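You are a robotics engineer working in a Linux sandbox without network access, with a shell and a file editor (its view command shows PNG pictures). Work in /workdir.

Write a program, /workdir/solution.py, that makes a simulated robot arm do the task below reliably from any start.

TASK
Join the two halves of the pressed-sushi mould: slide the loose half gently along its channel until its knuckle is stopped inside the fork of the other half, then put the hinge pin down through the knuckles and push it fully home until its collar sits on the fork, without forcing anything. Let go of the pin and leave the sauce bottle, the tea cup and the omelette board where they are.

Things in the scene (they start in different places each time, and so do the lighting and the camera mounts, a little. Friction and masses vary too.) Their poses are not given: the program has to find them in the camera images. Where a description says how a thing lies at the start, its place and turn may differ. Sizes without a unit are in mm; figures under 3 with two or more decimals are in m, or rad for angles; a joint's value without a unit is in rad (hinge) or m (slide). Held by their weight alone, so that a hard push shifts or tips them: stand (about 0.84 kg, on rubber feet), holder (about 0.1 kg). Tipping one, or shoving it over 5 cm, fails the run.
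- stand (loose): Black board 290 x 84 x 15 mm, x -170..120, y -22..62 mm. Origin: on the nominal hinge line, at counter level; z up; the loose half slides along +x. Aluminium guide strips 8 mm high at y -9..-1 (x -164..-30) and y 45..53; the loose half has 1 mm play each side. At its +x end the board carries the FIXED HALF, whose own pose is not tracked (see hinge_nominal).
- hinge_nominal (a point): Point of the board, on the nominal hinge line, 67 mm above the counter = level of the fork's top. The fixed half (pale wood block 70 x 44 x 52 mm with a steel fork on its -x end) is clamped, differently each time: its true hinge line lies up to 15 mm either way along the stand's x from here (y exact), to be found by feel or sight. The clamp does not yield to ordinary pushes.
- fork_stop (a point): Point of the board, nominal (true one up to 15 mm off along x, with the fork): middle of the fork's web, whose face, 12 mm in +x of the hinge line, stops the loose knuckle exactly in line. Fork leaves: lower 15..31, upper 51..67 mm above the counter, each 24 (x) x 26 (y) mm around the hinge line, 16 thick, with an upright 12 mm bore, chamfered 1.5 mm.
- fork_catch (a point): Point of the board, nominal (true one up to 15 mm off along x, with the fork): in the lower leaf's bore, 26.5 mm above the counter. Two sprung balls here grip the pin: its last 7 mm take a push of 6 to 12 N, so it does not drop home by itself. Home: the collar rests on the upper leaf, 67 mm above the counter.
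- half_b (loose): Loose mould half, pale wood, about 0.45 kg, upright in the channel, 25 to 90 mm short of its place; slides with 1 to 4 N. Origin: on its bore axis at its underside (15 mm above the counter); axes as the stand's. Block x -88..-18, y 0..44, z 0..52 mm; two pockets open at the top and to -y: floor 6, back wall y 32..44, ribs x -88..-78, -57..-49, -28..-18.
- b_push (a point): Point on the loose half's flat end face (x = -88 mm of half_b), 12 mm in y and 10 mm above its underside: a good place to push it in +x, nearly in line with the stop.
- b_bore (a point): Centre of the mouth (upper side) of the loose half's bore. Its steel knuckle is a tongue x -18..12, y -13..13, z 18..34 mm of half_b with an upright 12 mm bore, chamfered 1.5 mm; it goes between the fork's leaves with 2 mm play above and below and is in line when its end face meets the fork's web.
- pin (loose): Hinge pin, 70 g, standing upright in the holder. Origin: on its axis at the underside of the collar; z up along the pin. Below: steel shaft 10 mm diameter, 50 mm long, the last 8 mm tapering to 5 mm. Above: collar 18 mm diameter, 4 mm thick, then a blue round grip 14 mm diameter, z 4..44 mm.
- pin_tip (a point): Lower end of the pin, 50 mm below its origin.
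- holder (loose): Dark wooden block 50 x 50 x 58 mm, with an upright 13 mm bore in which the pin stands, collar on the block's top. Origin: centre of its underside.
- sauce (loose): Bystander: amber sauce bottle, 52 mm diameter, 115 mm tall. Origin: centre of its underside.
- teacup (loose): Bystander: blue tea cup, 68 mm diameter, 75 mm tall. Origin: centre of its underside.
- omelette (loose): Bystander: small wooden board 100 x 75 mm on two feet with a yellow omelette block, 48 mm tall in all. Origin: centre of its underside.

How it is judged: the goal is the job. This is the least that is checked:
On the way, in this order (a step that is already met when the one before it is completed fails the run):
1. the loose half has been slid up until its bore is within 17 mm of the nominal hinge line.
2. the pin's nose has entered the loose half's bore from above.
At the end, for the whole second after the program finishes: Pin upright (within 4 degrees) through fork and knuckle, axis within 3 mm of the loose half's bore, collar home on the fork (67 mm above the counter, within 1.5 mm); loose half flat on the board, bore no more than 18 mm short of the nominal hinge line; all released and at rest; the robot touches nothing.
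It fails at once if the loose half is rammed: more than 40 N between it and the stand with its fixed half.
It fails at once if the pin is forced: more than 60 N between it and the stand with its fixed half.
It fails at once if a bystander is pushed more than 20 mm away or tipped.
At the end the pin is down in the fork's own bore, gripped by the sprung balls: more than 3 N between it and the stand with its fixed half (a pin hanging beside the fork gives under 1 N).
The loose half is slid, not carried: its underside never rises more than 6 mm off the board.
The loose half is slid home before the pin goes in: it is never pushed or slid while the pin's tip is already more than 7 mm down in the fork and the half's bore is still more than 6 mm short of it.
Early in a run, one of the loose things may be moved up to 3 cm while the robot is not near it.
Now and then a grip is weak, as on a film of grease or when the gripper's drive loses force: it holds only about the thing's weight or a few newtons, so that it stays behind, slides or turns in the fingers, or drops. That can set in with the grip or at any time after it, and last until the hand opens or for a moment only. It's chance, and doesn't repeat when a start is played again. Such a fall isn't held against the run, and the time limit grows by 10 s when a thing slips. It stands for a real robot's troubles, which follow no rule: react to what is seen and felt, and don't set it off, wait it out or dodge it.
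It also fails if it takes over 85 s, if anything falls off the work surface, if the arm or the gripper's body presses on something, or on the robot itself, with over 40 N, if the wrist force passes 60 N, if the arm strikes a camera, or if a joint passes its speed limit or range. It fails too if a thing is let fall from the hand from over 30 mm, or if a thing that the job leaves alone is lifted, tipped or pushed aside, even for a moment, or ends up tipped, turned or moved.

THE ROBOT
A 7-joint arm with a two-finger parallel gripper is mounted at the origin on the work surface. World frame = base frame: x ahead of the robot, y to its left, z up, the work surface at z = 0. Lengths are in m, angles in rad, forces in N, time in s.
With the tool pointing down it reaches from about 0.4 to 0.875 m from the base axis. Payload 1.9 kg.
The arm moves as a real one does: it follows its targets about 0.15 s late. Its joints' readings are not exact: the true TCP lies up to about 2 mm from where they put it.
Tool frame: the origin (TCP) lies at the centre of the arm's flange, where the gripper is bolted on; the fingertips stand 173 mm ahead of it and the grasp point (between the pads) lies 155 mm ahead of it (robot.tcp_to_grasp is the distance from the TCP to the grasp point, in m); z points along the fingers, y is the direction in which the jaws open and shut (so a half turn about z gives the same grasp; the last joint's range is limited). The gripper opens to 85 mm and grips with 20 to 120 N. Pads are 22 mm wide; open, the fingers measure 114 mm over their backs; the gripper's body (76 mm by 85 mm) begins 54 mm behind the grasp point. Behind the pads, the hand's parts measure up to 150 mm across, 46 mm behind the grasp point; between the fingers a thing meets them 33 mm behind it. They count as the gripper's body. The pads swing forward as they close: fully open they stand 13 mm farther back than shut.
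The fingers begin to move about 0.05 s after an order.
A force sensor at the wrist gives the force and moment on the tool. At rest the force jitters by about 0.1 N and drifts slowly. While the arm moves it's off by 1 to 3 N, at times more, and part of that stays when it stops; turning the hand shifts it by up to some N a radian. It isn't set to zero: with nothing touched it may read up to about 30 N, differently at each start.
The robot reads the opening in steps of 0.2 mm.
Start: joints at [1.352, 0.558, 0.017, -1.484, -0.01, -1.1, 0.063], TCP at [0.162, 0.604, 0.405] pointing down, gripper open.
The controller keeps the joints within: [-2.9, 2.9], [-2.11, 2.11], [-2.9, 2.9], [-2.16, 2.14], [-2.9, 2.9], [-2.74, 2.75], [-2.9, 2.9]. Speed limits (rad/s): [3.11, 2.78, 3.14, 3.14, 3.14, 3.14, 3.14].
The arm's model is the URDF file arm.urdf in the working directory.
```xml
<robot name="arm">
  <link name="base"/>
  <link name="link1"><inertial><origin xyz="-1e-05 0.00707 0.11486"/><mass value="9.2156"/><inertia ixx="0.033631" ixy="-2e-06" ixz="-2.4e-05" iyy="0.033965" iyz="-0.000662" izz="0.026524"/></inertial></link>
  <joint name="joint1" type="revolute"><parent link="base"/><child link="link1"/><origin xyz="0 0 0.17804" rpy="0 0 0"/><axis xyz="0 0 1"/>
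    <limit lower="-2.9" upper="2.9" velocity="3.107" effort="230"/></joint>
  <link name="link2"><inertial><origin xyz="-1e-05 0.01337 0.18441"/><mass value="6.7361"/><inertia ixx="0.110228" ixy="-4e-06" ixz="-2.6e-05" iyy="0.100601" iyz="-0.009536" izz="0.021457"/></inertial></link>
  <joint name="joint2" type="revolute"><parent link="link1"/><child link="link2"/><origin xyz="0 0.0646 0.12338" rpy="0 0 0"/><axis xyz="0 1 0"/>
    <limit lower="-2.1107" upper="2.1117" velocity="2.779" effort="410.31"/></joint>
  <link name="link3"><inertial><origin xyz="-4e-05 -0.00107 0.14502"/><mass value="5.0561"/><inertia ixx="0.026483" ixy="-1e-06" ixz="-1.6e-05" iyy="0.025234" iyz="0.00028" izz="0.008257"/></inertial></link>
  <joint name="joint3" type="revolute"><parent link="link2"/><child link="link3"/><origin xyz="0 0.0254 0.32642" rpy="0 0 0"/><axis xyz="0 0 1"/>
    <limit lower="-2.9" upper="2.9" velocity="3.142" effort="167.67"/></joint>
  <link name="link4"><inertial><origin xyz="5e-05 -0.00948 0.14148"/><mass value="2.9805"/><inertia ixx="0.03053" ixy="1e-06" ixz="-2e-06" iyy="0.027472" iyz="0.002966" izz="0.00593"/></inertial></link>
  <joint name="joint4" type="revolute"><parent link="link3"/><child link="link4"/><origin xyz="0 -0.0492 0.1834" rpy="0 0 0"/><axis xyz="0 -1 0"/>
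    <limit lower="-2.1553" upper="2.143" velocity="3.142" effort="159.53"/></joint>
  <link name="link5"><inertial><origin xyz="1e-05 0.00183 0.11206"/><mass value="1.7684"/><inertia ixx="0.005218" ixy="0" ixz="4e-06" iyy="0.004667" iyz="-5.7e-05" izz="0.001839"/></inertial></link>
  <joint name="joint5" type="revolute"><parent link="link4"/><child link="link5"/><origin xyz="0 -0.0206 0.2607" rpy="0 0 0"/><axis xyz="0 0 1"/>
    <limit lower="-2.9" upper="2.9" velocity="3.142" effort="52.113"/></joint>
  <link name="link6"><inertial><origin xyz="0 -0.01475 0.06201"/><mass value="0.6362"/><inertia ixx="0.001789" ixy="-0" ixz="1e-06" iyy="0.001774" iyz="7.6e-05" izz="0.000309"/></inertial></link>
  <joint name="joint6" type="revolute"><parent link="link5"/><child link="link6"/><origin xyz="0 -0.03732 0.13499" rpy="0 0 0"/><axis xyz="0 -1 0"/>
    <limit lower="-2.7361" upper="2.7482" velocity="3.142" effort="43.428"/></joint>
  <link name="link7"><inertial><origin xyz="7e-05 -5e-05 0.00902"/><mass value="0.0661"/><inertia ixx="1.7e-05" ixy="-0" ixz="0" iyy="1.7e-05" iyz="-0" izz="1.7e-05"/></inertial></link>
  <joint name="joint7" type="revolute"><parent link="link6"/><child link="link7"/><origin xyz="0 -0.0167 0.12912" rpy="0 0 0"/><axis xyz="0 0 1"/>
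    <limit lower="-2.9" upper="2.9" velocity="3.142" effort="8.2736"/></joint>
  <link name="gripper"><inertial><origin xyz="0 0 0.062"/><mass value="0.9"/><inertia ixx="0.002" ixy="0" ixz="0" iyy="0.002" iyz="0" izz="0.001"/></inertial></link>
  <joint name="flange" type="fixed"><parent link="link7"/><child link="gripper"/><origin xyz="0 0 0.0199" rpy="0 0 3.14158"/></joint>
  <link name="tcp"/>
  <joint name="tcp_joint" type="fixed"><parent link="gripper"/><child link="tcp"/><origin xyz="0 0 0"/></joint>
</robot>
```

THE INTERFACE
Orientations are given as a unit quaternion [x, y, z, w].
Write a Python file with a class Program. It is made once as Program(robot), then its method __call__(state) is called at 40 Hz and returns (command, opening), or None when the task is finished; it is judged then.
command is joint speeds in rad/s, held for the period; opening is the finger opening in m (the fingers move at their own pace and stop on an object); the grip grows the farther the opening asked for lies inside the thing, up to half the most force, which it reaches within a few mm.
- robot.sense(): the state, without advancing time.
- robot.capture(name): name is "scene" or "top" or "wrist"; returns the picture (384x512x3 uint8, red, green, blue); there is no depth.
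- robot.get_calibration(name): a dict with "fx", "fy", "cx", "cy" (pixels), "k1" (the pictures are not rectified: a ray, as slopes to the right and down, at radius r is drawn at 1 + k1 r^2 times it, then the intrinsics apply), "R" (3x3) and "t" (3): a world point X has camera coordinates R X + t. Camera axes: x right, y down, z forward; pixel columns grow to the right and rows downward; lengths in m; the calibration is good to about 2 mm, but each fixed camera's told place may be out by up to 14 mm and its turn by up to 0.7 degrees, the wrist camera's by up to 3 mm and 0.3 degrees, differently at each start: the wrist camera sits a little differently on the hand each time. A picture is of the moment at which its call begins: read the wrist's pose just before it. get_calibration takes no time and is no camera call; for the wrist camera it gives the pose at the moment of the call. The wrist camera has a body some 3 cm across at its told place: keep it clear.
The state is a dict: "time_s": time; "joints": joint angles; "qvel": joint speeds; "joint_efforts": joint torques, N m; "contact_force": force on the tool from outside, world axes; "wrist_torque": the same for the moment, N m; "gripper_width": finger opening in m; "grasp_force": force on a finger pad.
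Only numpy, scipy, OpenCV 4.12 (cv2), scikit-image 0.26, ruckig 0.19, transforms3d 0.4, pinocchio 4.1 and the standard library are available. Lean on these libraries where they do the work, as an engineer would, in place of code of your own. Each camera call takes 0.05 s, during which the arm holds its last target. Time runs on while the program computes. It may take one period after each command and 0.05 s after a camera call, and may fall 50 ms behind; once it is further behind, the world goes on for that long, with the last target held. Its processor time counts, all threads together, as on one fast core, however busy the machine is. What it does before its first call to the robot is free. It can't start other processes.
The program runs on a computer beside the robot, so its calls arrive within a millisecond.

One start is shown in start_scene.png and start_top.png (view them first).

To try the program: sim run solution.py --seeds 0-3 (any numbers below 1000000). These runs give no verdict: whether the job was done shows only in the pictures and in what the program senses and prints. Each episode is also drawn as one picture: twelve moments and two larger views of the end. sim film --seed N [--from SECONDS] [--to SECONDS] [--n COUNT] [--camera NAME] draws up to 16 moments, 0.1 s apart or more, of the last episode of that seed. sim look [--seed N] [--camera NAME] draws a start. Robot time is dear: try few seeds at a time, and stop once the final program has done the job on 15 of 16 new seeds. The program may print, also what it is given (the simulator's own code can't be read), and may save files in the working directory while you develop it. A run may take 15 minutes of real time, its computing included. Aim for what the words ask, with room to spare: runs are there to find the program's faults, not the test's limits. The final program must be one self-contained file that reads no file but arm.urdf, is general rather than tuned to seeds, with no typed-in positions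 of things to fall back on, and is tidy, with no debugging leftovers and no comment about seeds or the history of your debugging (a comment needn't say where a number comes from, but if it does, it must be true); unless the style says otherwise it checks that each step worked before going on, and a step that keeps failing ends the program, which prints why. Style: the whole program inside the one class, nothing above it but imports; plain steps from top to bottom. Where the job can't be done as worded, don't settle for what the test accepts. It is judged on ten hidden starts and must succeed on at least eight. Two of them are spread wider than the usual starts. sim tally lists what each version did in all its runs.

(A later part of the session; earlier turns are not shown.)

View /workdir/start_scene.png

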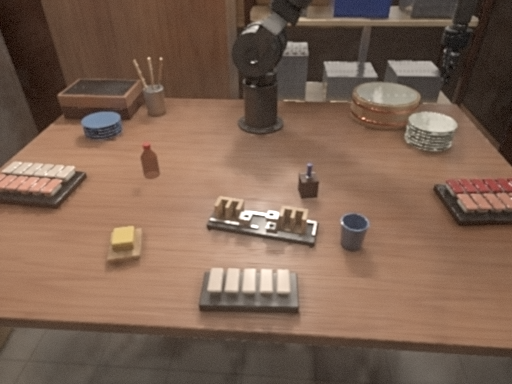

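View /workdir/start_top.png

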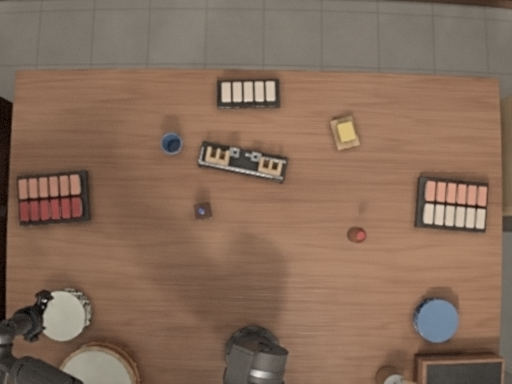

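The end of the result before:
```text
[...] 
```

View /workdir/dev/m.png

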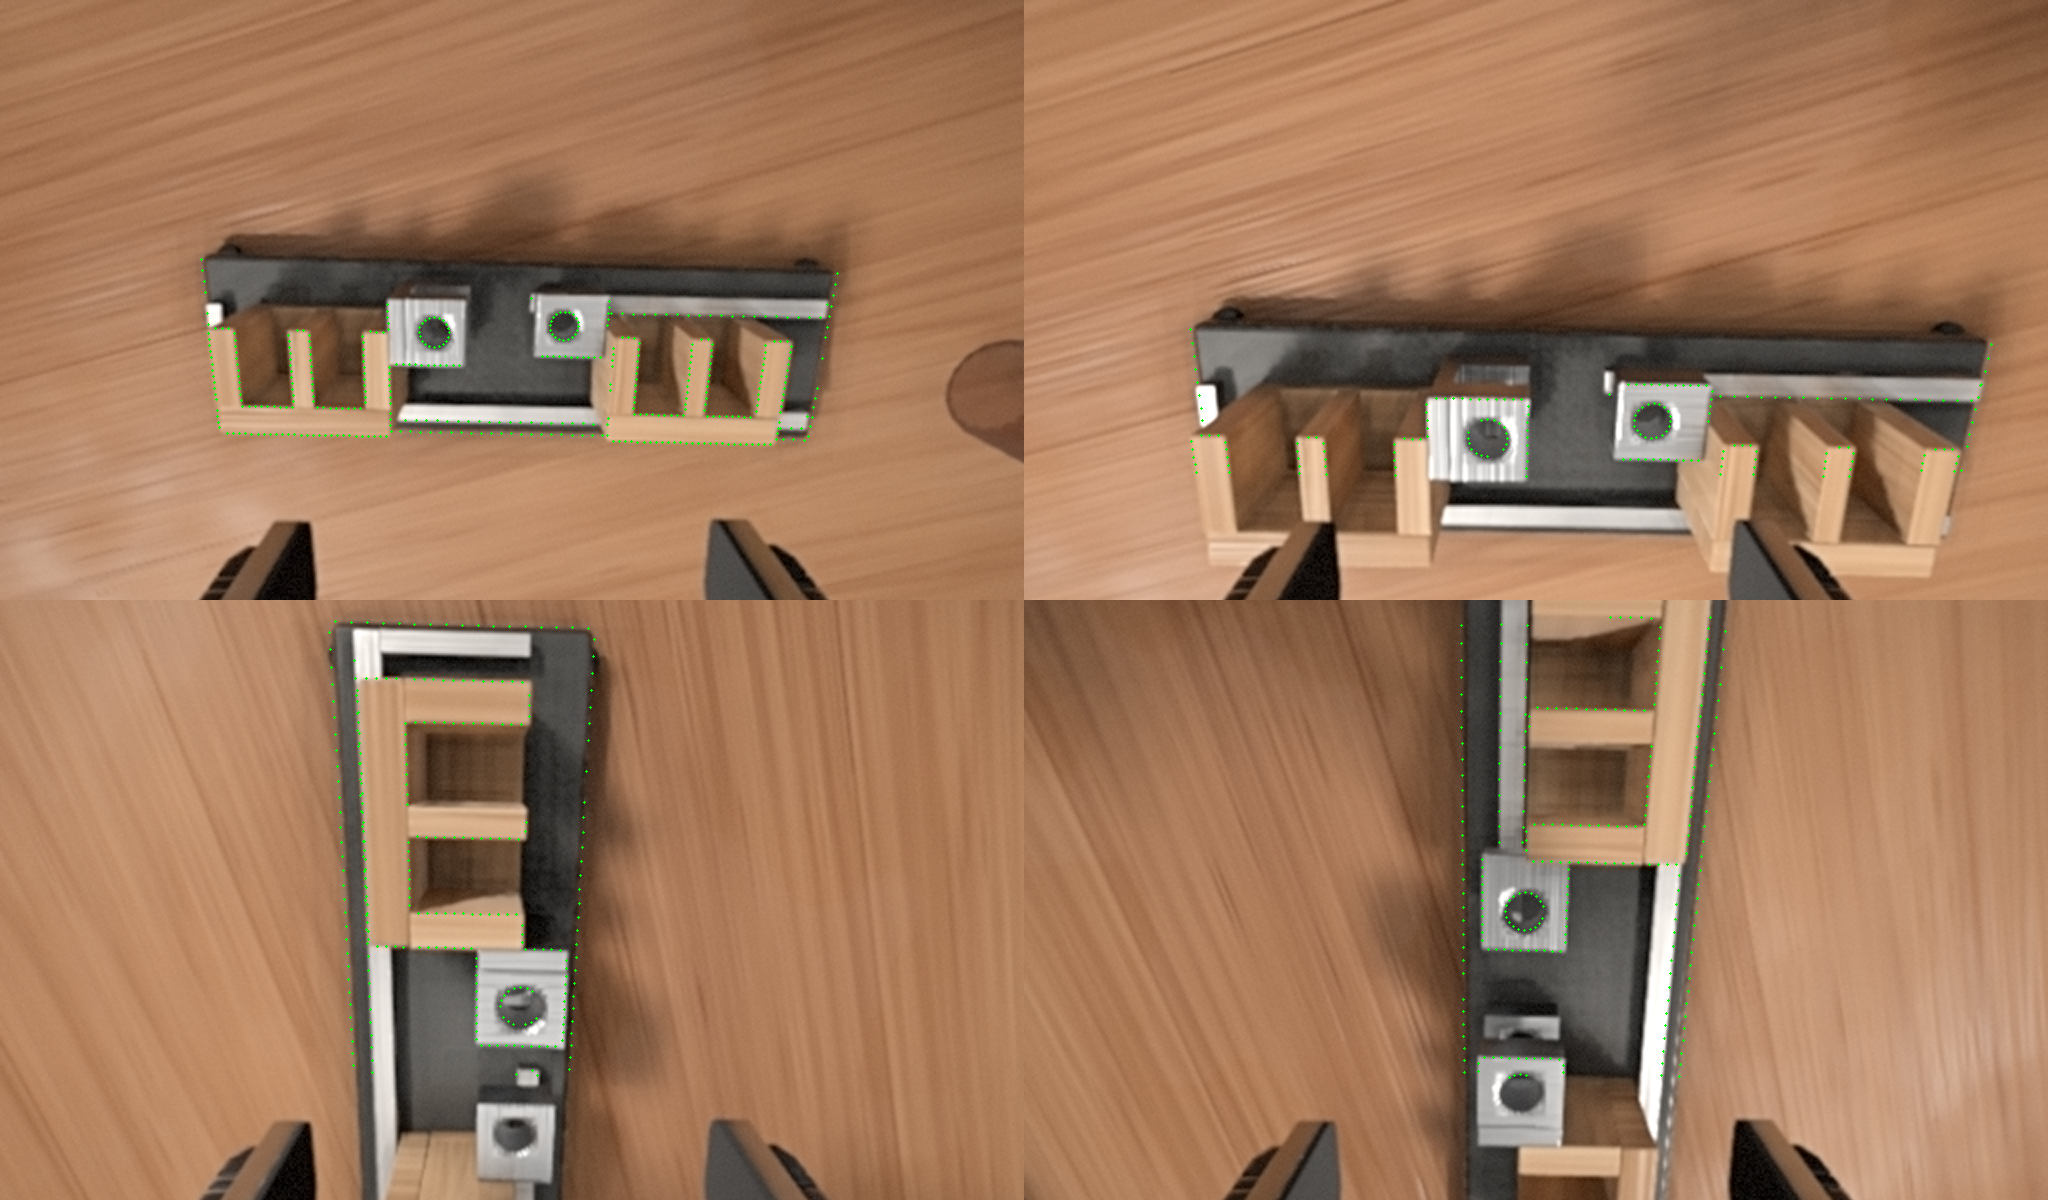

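```bash
cd /workdir; cat > dev/t2.py <<'E'
import pickle,numpy as np,cv2
S,L=pickle.load(open('dev/p1.pkl','rb'))
R=[]
for k,(u,v) in ((2,(252,200)),(3,(252,235))):
    f=S[k][3][v-35:v+35,u-30:u+30].astype(np.float32)
    a=(f[...,2]-f[...,0]); b=a/(f[...,2]+f[...,0]+20)
    R.append(np.hstack([f[...,::-1]]+[np.dstack([x]*3) for x in (a*1.5+80,b*400+100,(b>.08)*255.)]))
    print(np.round(b[:,30],2));print(np.round(b[35],2))
cv2.imwrite('dev/m.png',cv2.resize(np.clip(np.vstack(R),0,255).astype(np.uint8),None,fx=6,fy=6,interpolation=0))
f=S[2][3][60,495].astype(float);print(f,S[2][3][208,252])
E
python3 dev/t2.py
```

View /workdir/dev/m.png

```text
[-0.21 -0.22 -0.22 -0.23 -0.22 -0.23 -0.22 -0.23 -0.23 -0.22 -0.21 -0.2
 -0.21 -0.2  -0.18 -0.16 -0.09 -0.03  0.    0.02  0.06  0.09  0.12  0.12
  0.13  0.13  0.13  0.12  0.11  0.12  0.11  0.13  0.17  0.23  0.29  0.28
  0.28  0.31  0.33  0.33  0.34  0.34  0.34  0.35  0.35  0.35  0.35  0.35
  0.34  0.33  0.3   0.25  0.17  0.05 -0.09 -0.17 -0.22 -0.25 -0.26 -0.27
 -0.27 -0.27 -0.27 -0.27 -0.28 -0.27 -0.27 -0.27 -0.27 -0.27]
[-0.23 -0.19 -0.2  -0.19 -0.18 -0.2  -0.2  -0.19 -0.21 -0.21 -0.2  -0.19
 -0.18 -0.19 -0.2  -0.21 -0.21 -0.21 -0.18 -0.12 -0.05  0.02  0.08  0.14
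  0.22  0.27  0.29  0.29  0.28  0.27  0.28  0.28  0.27  0.26  0.26  0.25
  0.22  0.14  0.06 -0.02 -0.08 -0.13 -0.16 -0.18 -0.2  -0.19 -0.2  -0.21
 -0.21 -0.21 -0.19 -0.22 -0.24 -0.2  -0.17 -0.17 -0.21 -0.22 -0.26 -0.29]
[-0.19 -0.18 -0.19 -0.18 -0.17 -0.18 -0.16 -0.06 -0.01  0.01  0.03  0.06
  0.11  0.15  0.16  0.17  0.19  0.19  0.19  0.19  0.2   0.21  0.2   0.19
  0.16  0.17  0.15  0.13  0.11  0.1   0.09  0.09  0.09  0.09  0.13  0.16
  0.2   0.24  0.3   0.34  0.35  0.36  0.36  0.35  0.36  0.36  0.38  0.36
  0.37  0.36  0.36  0.37  0.36  0.36  0.35  0.35  0.3   0.23  0.1  -0.03
 -0.12 -0.19 -0.23 -0.25 -0.27 -0.27 -0.27 -0.27 -0.27 -0.28]
[-0.21 -0.22 -0.2  -0.2  -0.18 -0.19 -0.19 -0.19 -0.2  -0.21 -0.23 -0.23
 -0.21 -0.18 -0.16 -0.13 -0.1  -0.05 -0.01  0.06  0.09  0.11  0.12  0.13
  0.13  0.15  0.14  0.15  0.16  0.15  0.16  0.18  0.17  0.15  0.15  0.12
  0.11  0.07  0.04 -0.01 -0.05 -0.1  -0.15 -0.17 -0.19 -0.21 -0.2  -0.21
 -0.22 -0.22 -0.22 -0.21 -0.21 -0.23 -0.27 -0.23 -0.18 -0.16 -0.17 -0.2 ]
[ 90. 102. 118.] [ 86 115 190]
```

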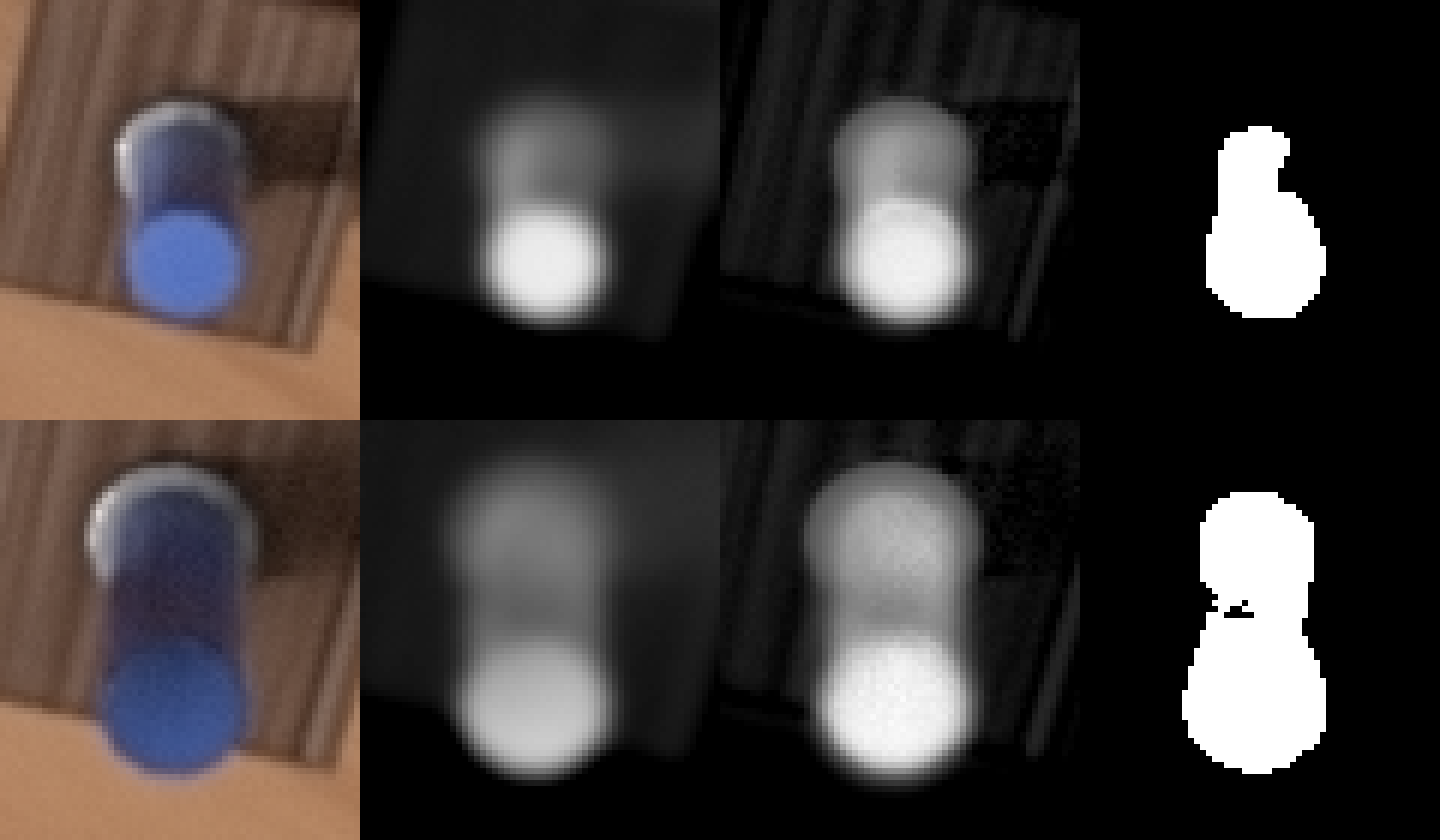

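```bash
cd /workdir; cat > dev/b_steps.py <<'E'
    # ---- The job ----

    def run(self):
        yield from self.locate_mould()
        yield from self.slide_half_home()
        spots = self.blue_spots()
        print(spots)
        for spot in spots:
            yaw = np.arctan2(spot[1], spot[0])
            view = yield from self.look_at(spot, yaw, self.TRAVEL_Z)
            tops = self.blue_blobs(view, 0.102)
            print(tops)
            if tops:
                break
        self.opening = 0.04
        view = yield from self.look_at(tops[0], yaw, 0.15)
        top = self.blue_blobs(view, 0.102)[0]
        print(top)
        yield from self.move([*top[:2], 0.135, yaw, 0])
        yield from self.move([*top[:2], self.HOLDER_TOP + self.GRIP_AT, yaw, 0])
        yield from self.settle()
        self.picture()
        self.mark('grip')
        self.opening = 0.0
        yield from self.wait(0.7)
        self.picture()
        self.mark('lift')
        yield from self.move([*top[:2], self.TRAVEL_Z, yaw, 0], 0.12)
        self.picture()
        yield from self.move([*self.mould[:2], self.TRAVEL_Z, self.facing(), 0])
        yield from self.move([*self.mould[:2], 0.15, self.facing(), 0])
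        yield from self.settle()
        self.picture()
        self.mark('insert')
        print((yield from self.creep([0, 0, -1], 0.016, 0.012, 6)))
        print((yield from self.creep([0, 0, -1], 0.028, 0.02, 6, yielding=True)))
        print((yield from self.creep([0, 0, -1], 0.02, 0.004, 18, yielding=True)))
        yield from self.wait(0.4)
        self.picture()
        self.opening = 0.04
        yield from self.wait(0.5)
        self.mark('up')
        yield from self.move([*self.mould[:2], 0.15, self.facing(), 0])
        for x in (-0.08, 0.08):
            yield from self.look_at(self.on_part(self.FIXED, [x, 0, 0]), self.facing(), 0.16)

    def facing(self):
        """Hand yaw with the jaws opening along the channel and the camera away from the base."""
        bearing = np.arctan2(self.mould[1], self.mould[0])
        return bearing + (self.mould[2] - bearing) % np.pi - np.pi / 2

    def look_at_mould(self, swing=0.0):
        return (yield from self.look_at(self.on_part(self.FIXED, [-0.02, 0.015, 0]),
                                        self.facing() + swing, 0.17))

    def locate_mould(self):
        """Finds the mould; views from three hand turns also calibrate the wrist camera."""
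        for _ in range(3):
            _, origin, yaw = self.match(self.picture("top"), self.STAND_LOOK, np.array([0.6, 0, 0.04]),
                                        (0.42, 0.42), np.radians(np.arange(0, 180, 6)), 5)
            middle = origin + self.turn(yaw) @ [-0.025, 0.02, 0]
            self.mould[:3] = *origin[:2], yaw
            view = yield from self.look_at(middle, self.facing(), self.TRAVEL_Z)
            self.mould = self.rough_mould(view, middle, yaw)
            if self.fit_mould([view]):
                views = []
                for swing in (-1.0, 1.0, 0.0):
                    views.append((yield from self.look_at_mould(swing)))
                if self.fit_mould(views, calibrate=True):
                    return
            yield from self.move(self.parking)
        raise self.Failed("the mould was not found")

    def slide_half_home(self):
        """Pushes on the middle rib, a finger in each pocket, so the hand stays over the board."""
        for _ in range(3):
            along = self.turn(self.mould[2])[:, 0]
            rib = self.on_part(self.LOOSE, [-0.053, 0.011, 0])[:2]
            self.opening = 0.014
            yield from self.move([*rib, 0.14, self.facing(), 0])
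            yield from self.move([*rib, 0.092, self.facing(), 0])
            yield from self.settle()
            self.picture()
            self.mark('descend')
            if not (yield from self.creep([0, 0, -1], 0.038, 0.025, 8)):
                yield from self.wait(0.3)
                self.picture()
                self.mark('push')
                if not (yield from self.creep(along, -self.mould[4] - 0.002, 0.025, 8)):
                    print((yield from self.creep(along, 0.010, 0.004, 3.5)))
                yield from self.wait(0.3)
                self.picture()
                self.mark('back')
                yield from self.move(self.pose - np.r_[0.003 * along, 0, 0])
            yield from self.rise(0.14)
            self.mould[4] = min((self.pose[:2] - self.mould[:2]) @ along[:2] + 0.053, 0)
            view = yield from self.look_at_mould()
            if self.fit_mould([view]) and self.mould[4] > -0.001:
                return
        raise self.Failed("the loose half does not slide home")

E
cat > dev/c_motion.py <<'E'
    # ---- Moving ----

    def hand(self, joints=None):
        """Frame of the grasp point, by default as the joints read now."""
        joints = np.array(self.state["joints"] if joints is None else joints)
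        pinocchio.framesForwardKinematics(self.model, self.data, joints)
        flange = self.data.oMf[self.tcp]
        return flange * pinocchio.SE3(np.eye(3), np.array([0, 0, self.robot.tcp_to_grasp]))

    @staticmethod
    def frame(pose):
        return pinocchio.SE3(pinocchio.rpy.rpyToMatrix(np.pi, pose[4], pose[3]), np.array(pose[:3]))

    def solve(self, pose, joints, rounds):
        """Joints near the given ones that put the hand at pose, leaving joint 3 as it is."""
        goal = self.frame(pose)
        flange = goal.act(np.array([0, 0, -self.robot.tcp_to_grasp]))
        for _ in range(rounds):
            jacobian = pinocchio.computeFrameJacobian(self.model, self.data, joints, self.tcp,
                                                      pinocchio.LOCAL_WORLD_ALIGNED)
            jacobian[:, 2] = 0
            now = pinocchio.updateFramePlacement(self.model, self.data, self.tcp)
            error = np.r_[flange - now.translation, pinocchio.log3(goal.rotation @ now.rotation.T)]
            change = jacobian.T @ np.linalg.solve(jacobian @ jacobian.T + 1e-5 * np.eye(6), error)
            joints = joints + change / max(1, abs(change).max() / 0.3)
        return joints

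    def step(self, pose, elbow=ELBOW):
        """One period's command towards pose."""
        self.pose = np.array(pose, float)
        start = np.r_[self.joints[:2], elbow, self.joints[3:]]
        joints = self.solve(self.pose + np.r_[self.trim, 0, 0], start, 3)
        joints = np.clip(joints, self.model.lowerPositionLimit + 0.02,
                         self.model.upperPositionLimit - 0.02)
        speeds = (joints - self.joints) / self.PERIOD
        speeds /= max(1, abs(speeds).max() / (1.15 * self.JOINT_SPEED))
        self.joints = self.joints + speeds * self.PERIOD
        yield speeds, self.opening

    def wait(self, seconds):
        for _ in range(round(seconds / self.PERIOD)):
            yield from self.step(self.pose)

    def move(self, goal, speed=0.35):
        """Smooth move that arcs about the base."""
        start, end = (np.r_[np.hypot(p[0], p[1]), np.arctan2(p[1], p[0]), p[2:]]
                      for p in (self.pose, goal))
        distance = np.linalg.norm(self.pose[:3] - goal[:3])
        swing = abs(self.solve(goal, self.joints, 20) - self.joints).max()
        seconds = max(distance / speed, 2.4 * distance ** 0.5, 1.875 * swing / self.JOINT_SPEED, 0.2)
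        elbow = self.joints[2]
        for t in np.linspace(0, 1, round(seconds / self.PERIOD) + 1)[1:]:
            blend = t ** 3 * (10 - 15 * t + 6 * t * t)
            radius, bearing, *rest = start + blend * (end - start)
            yield from self.step([radius * np.cos(bearing), radius * np.sin(bearing), *rest],
                                 elbow + blend * (self.ELBOW - elbow))

    def rise(self, height, speed=0.15):
        yield from self.move([*self.pose[:2], height, *self.pose[3:]], speed)

    def settle(self):
        """Lets the arm catch up, then trims away what joint friction leaves over."""
        yield from self.wait(0.25)
        for _ in range(20):
            error = self.pose[:3] - self.hand().translation
            if np.linalg.norm(error) < 0.0004:
                break
            self.trim = np.clip(self.trim + 0.08 * error, -0.004, 0.004)
            yield from self.step(self.pose)

    def look_at(self, point, yaw, height):
        """Wrist picture with the camera nearly straight above point."""
        yield from self.move([*(point[:2] - 0.06 * self.turn(yaw)[:2, 0]), height, yaw, 0])
        yield from self.wait(0.25)
        return self.picture()

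    def creep(self, direction, distance, speed, limit, yielding=False):
        """Moves straight on until the resisting force has grown by limit; True if it did."""
        direction = np.array(direction, float)
        zero = np.mean(self.forces, axis=0)
        for _ in range(round(distance / speed / self.PERIOD)):
            force = np.mean(self.forces[-2:], axis=0) - zero
            lag = self.pose[:3] - self.hand().translation
            if -force @ direction > limit:
                yield from self.step(self.pose - np.r_[0.15 * speed * direction, 0, 0])
                return True
            advance = speed * direction
            if yielding:
                across = force - (force @ direction) * direction
                advance += np.clip(0.0006 * (across - np.clip(across, -1.5, 1.5)), -0.005, 0.005)
            else:
                self.trim = np.clip(self.trim + 0.05 * (lag - (lag @ direction) * direction), -0.004, 0.004)
            yield from self.step(self.pose + np.r_[advance * self.PERIOD, 0, 0])
        return False

E
cat > dev/e_pin.py <<'E'
    # ---- Seeing the pin ----

    def blue_spots(self):
        """Places in the top picture that may be the pin's grip, likeliest first."""
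        plan, grid = self.plan_view(self.picture("top"), np.array([0.55, 0, 0.08]), (0.4, 0.6), 0.002)
        warmth = np.log((plan[..., 0] + 8) / (plan[..., 2] + 8))
        light = np.log(plan.mean(2) + 8)

        def ring(values, inner, outer):
            steps = np.arange(-outer, outer + 1, 2)
            radius = np.hypot(*np.meshgrid(steps, steps))
            kernel = (radius >= inner) & (radius <= outer)
            return cv2.filter2D(values, -1, kernel / kernel.sum())

        grip, block, counter = (ring(warmth, *radii) for radii in ((0, 6), (14, 22), (44, 56)))
        score = np.minimum.reduce([block - grip, (counter - grip) / 2, 2 * block,
                                   ring(light, 44, 56) - ring(light, 14, 22)])
        spots = []
        for _ in range(3):
            spots.append(grid[np.unravel_index(score.argmax(), score.shape)])
            score[np.linalg.norm(grid - spots[-1], axis=2) < 0.06] = -1
        return spots

    def blue_blobs(self, view, height):
        centre = np.r_[view["hand"].act(np.array([0.06, 0, 0]))[:2], height]
        plan, grid = self.plan_view(view, centre, (0.15, 0.15), 0.0005)
        blue = plan[..., 2] - plan[..., 0]
        count, labels = cv2.connectedComponents((blue > 25).astype(np.uint8))
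        blobs = []
        for label in range(1, count):
            inside = labels == label
            if 80 < inside.sum() / 4 < 900:
                blobs.append(grid[inside & (blue > 0.5 * blue[inside].max())].mean(0))
        return blobs
E
python3 - <<'E'
s=open('dev/a_head.py').read()
s=s.replace("        self.opening = 0.085\n","""        self.parking = self.pose                        # out of the top camera's way
        self.trim = np.zeros(3)                         # added to poses against joint friction
        self.opening = 0.085
        self.forces = []                                # the latest wrist readings
""").replace("        self.state = state\n","        self.state = state\n        self.forces = self.forces[-7:] + [np.array(state[\"contact_force\"])]\n")
open('dev/a_head.py','w').write(s)
E
cat > dev/wrap.py <<'E'

import pickle
np.set_printoptions(precision=4,suppress=True,linewidth=200)
Base=Program
class Program(Base):
    def __init__(s,r):
        s.log=[];s.views=[];s.marks=[];super().__init__(r)
        s.tag='%d'%int(r.get_calibration('top')['fx']*1000); print('tag',s.tag)
    def mark(s,m):
        s.marks.append((s.state['time_s'],m));print('%.1f'%s.state['time_s'],m)
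    def picture(s,camera='wrist'):
        v=super().picture(camera);s.views.append(dict(v,image=v['image'].astype(np.uint8),hand=v['hand'].homogeneous,time=s.state['time_s'],mould=s.mould.copy()));return v
    def fit_mould(s,*a,**k):
        ok=super().fit_mould(*a,**k);print('%.1f fit'%s.state['time_s'],ok,np.round(s.mould*1000,1),np.round(s.mount_error*1000,1) if k else '',getattr(s,'dbg',''));return ok
    def dump(s):
        pickle.dump(dict(log=s.log,views=s.views,marks=s.marks,mount=s.mount_error,mould=s.mould),open(f'dev/run_{s.tag}.pkl','wb'))
    def __call__(s,st):
        try: out=super().__call__(st)
        except BaseException: s.dump(); raise
        s.log.append(np.r_[st['time_s'],s.pose,s.hand(st['joints']).translation,st['contact_force'],st['gripper_width'],st['grasp_force'],s.trim,st['wrist_torque']])
        if out is None: s.dump()
        return out
E
cat > dev/mk.sh <<'E'
cd /workdir; cat dev/a_head.py dev/b_steps.py dev/c_motion.py dev/d_vision.py dev/e_pin.py > solution.py; cat solution.py dev/wrap.py > dev/logged.py
E
sh dev/mk.sh; sim run dev/logged.py --seeds 0
```

```text
seed 0: ran (40.02 s, 0.42 s of it while the program computed)
  peaks (forces smoothed over 0.04 s; joint_speed as a share of its limit): {'wrist_N': 5.88, 'joint_speed': 0.64}
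  printed:
    tag 527443
    2.5 fit True [ 585.7  -25.6 1288.5   -9.9  -53.7    0.2   -9.6]  (array([0.812 , 0.9483, 0.6872]), array([250, 174, 179]))
    7.3 fit True [ 588.2  -26.9 1289.3   -8.4  -53.1    0.2   -4.1] [ 0.3  2.6  0.1 -0.8 -1.7 -0.6] (array([0.7608, 0.9244, 0.7361]), array([531, 450, 413]))
    9.3 descend
    11.1 push
    True
    15.0 back
    16.8 fit True [ 588.2  -26.8 1289.2   -8.6   -0.5    0.6   -1.6]  (array([0.735 , 0.8675, 0.9699]), array([234, 166, 133]))
    [array([0.522, 0.412, 0.08 ]), array([0.724, 0.256, 0.08 ]), array([ 0.57 , -0.536,  0.08 ])]
    [array([0.6692, 0.3367, 0.102 ]), array([0.5176, 0.411 , 0.102 ])]
    [0.5444 0.3988 0.102 ]
    22.3 grip
    23.0 lift
    27.1 insert
    False
    False
    False
    35.8 up
seed 0 drawn, picture: /workdir/pics/film_3_0.png
1 run
```

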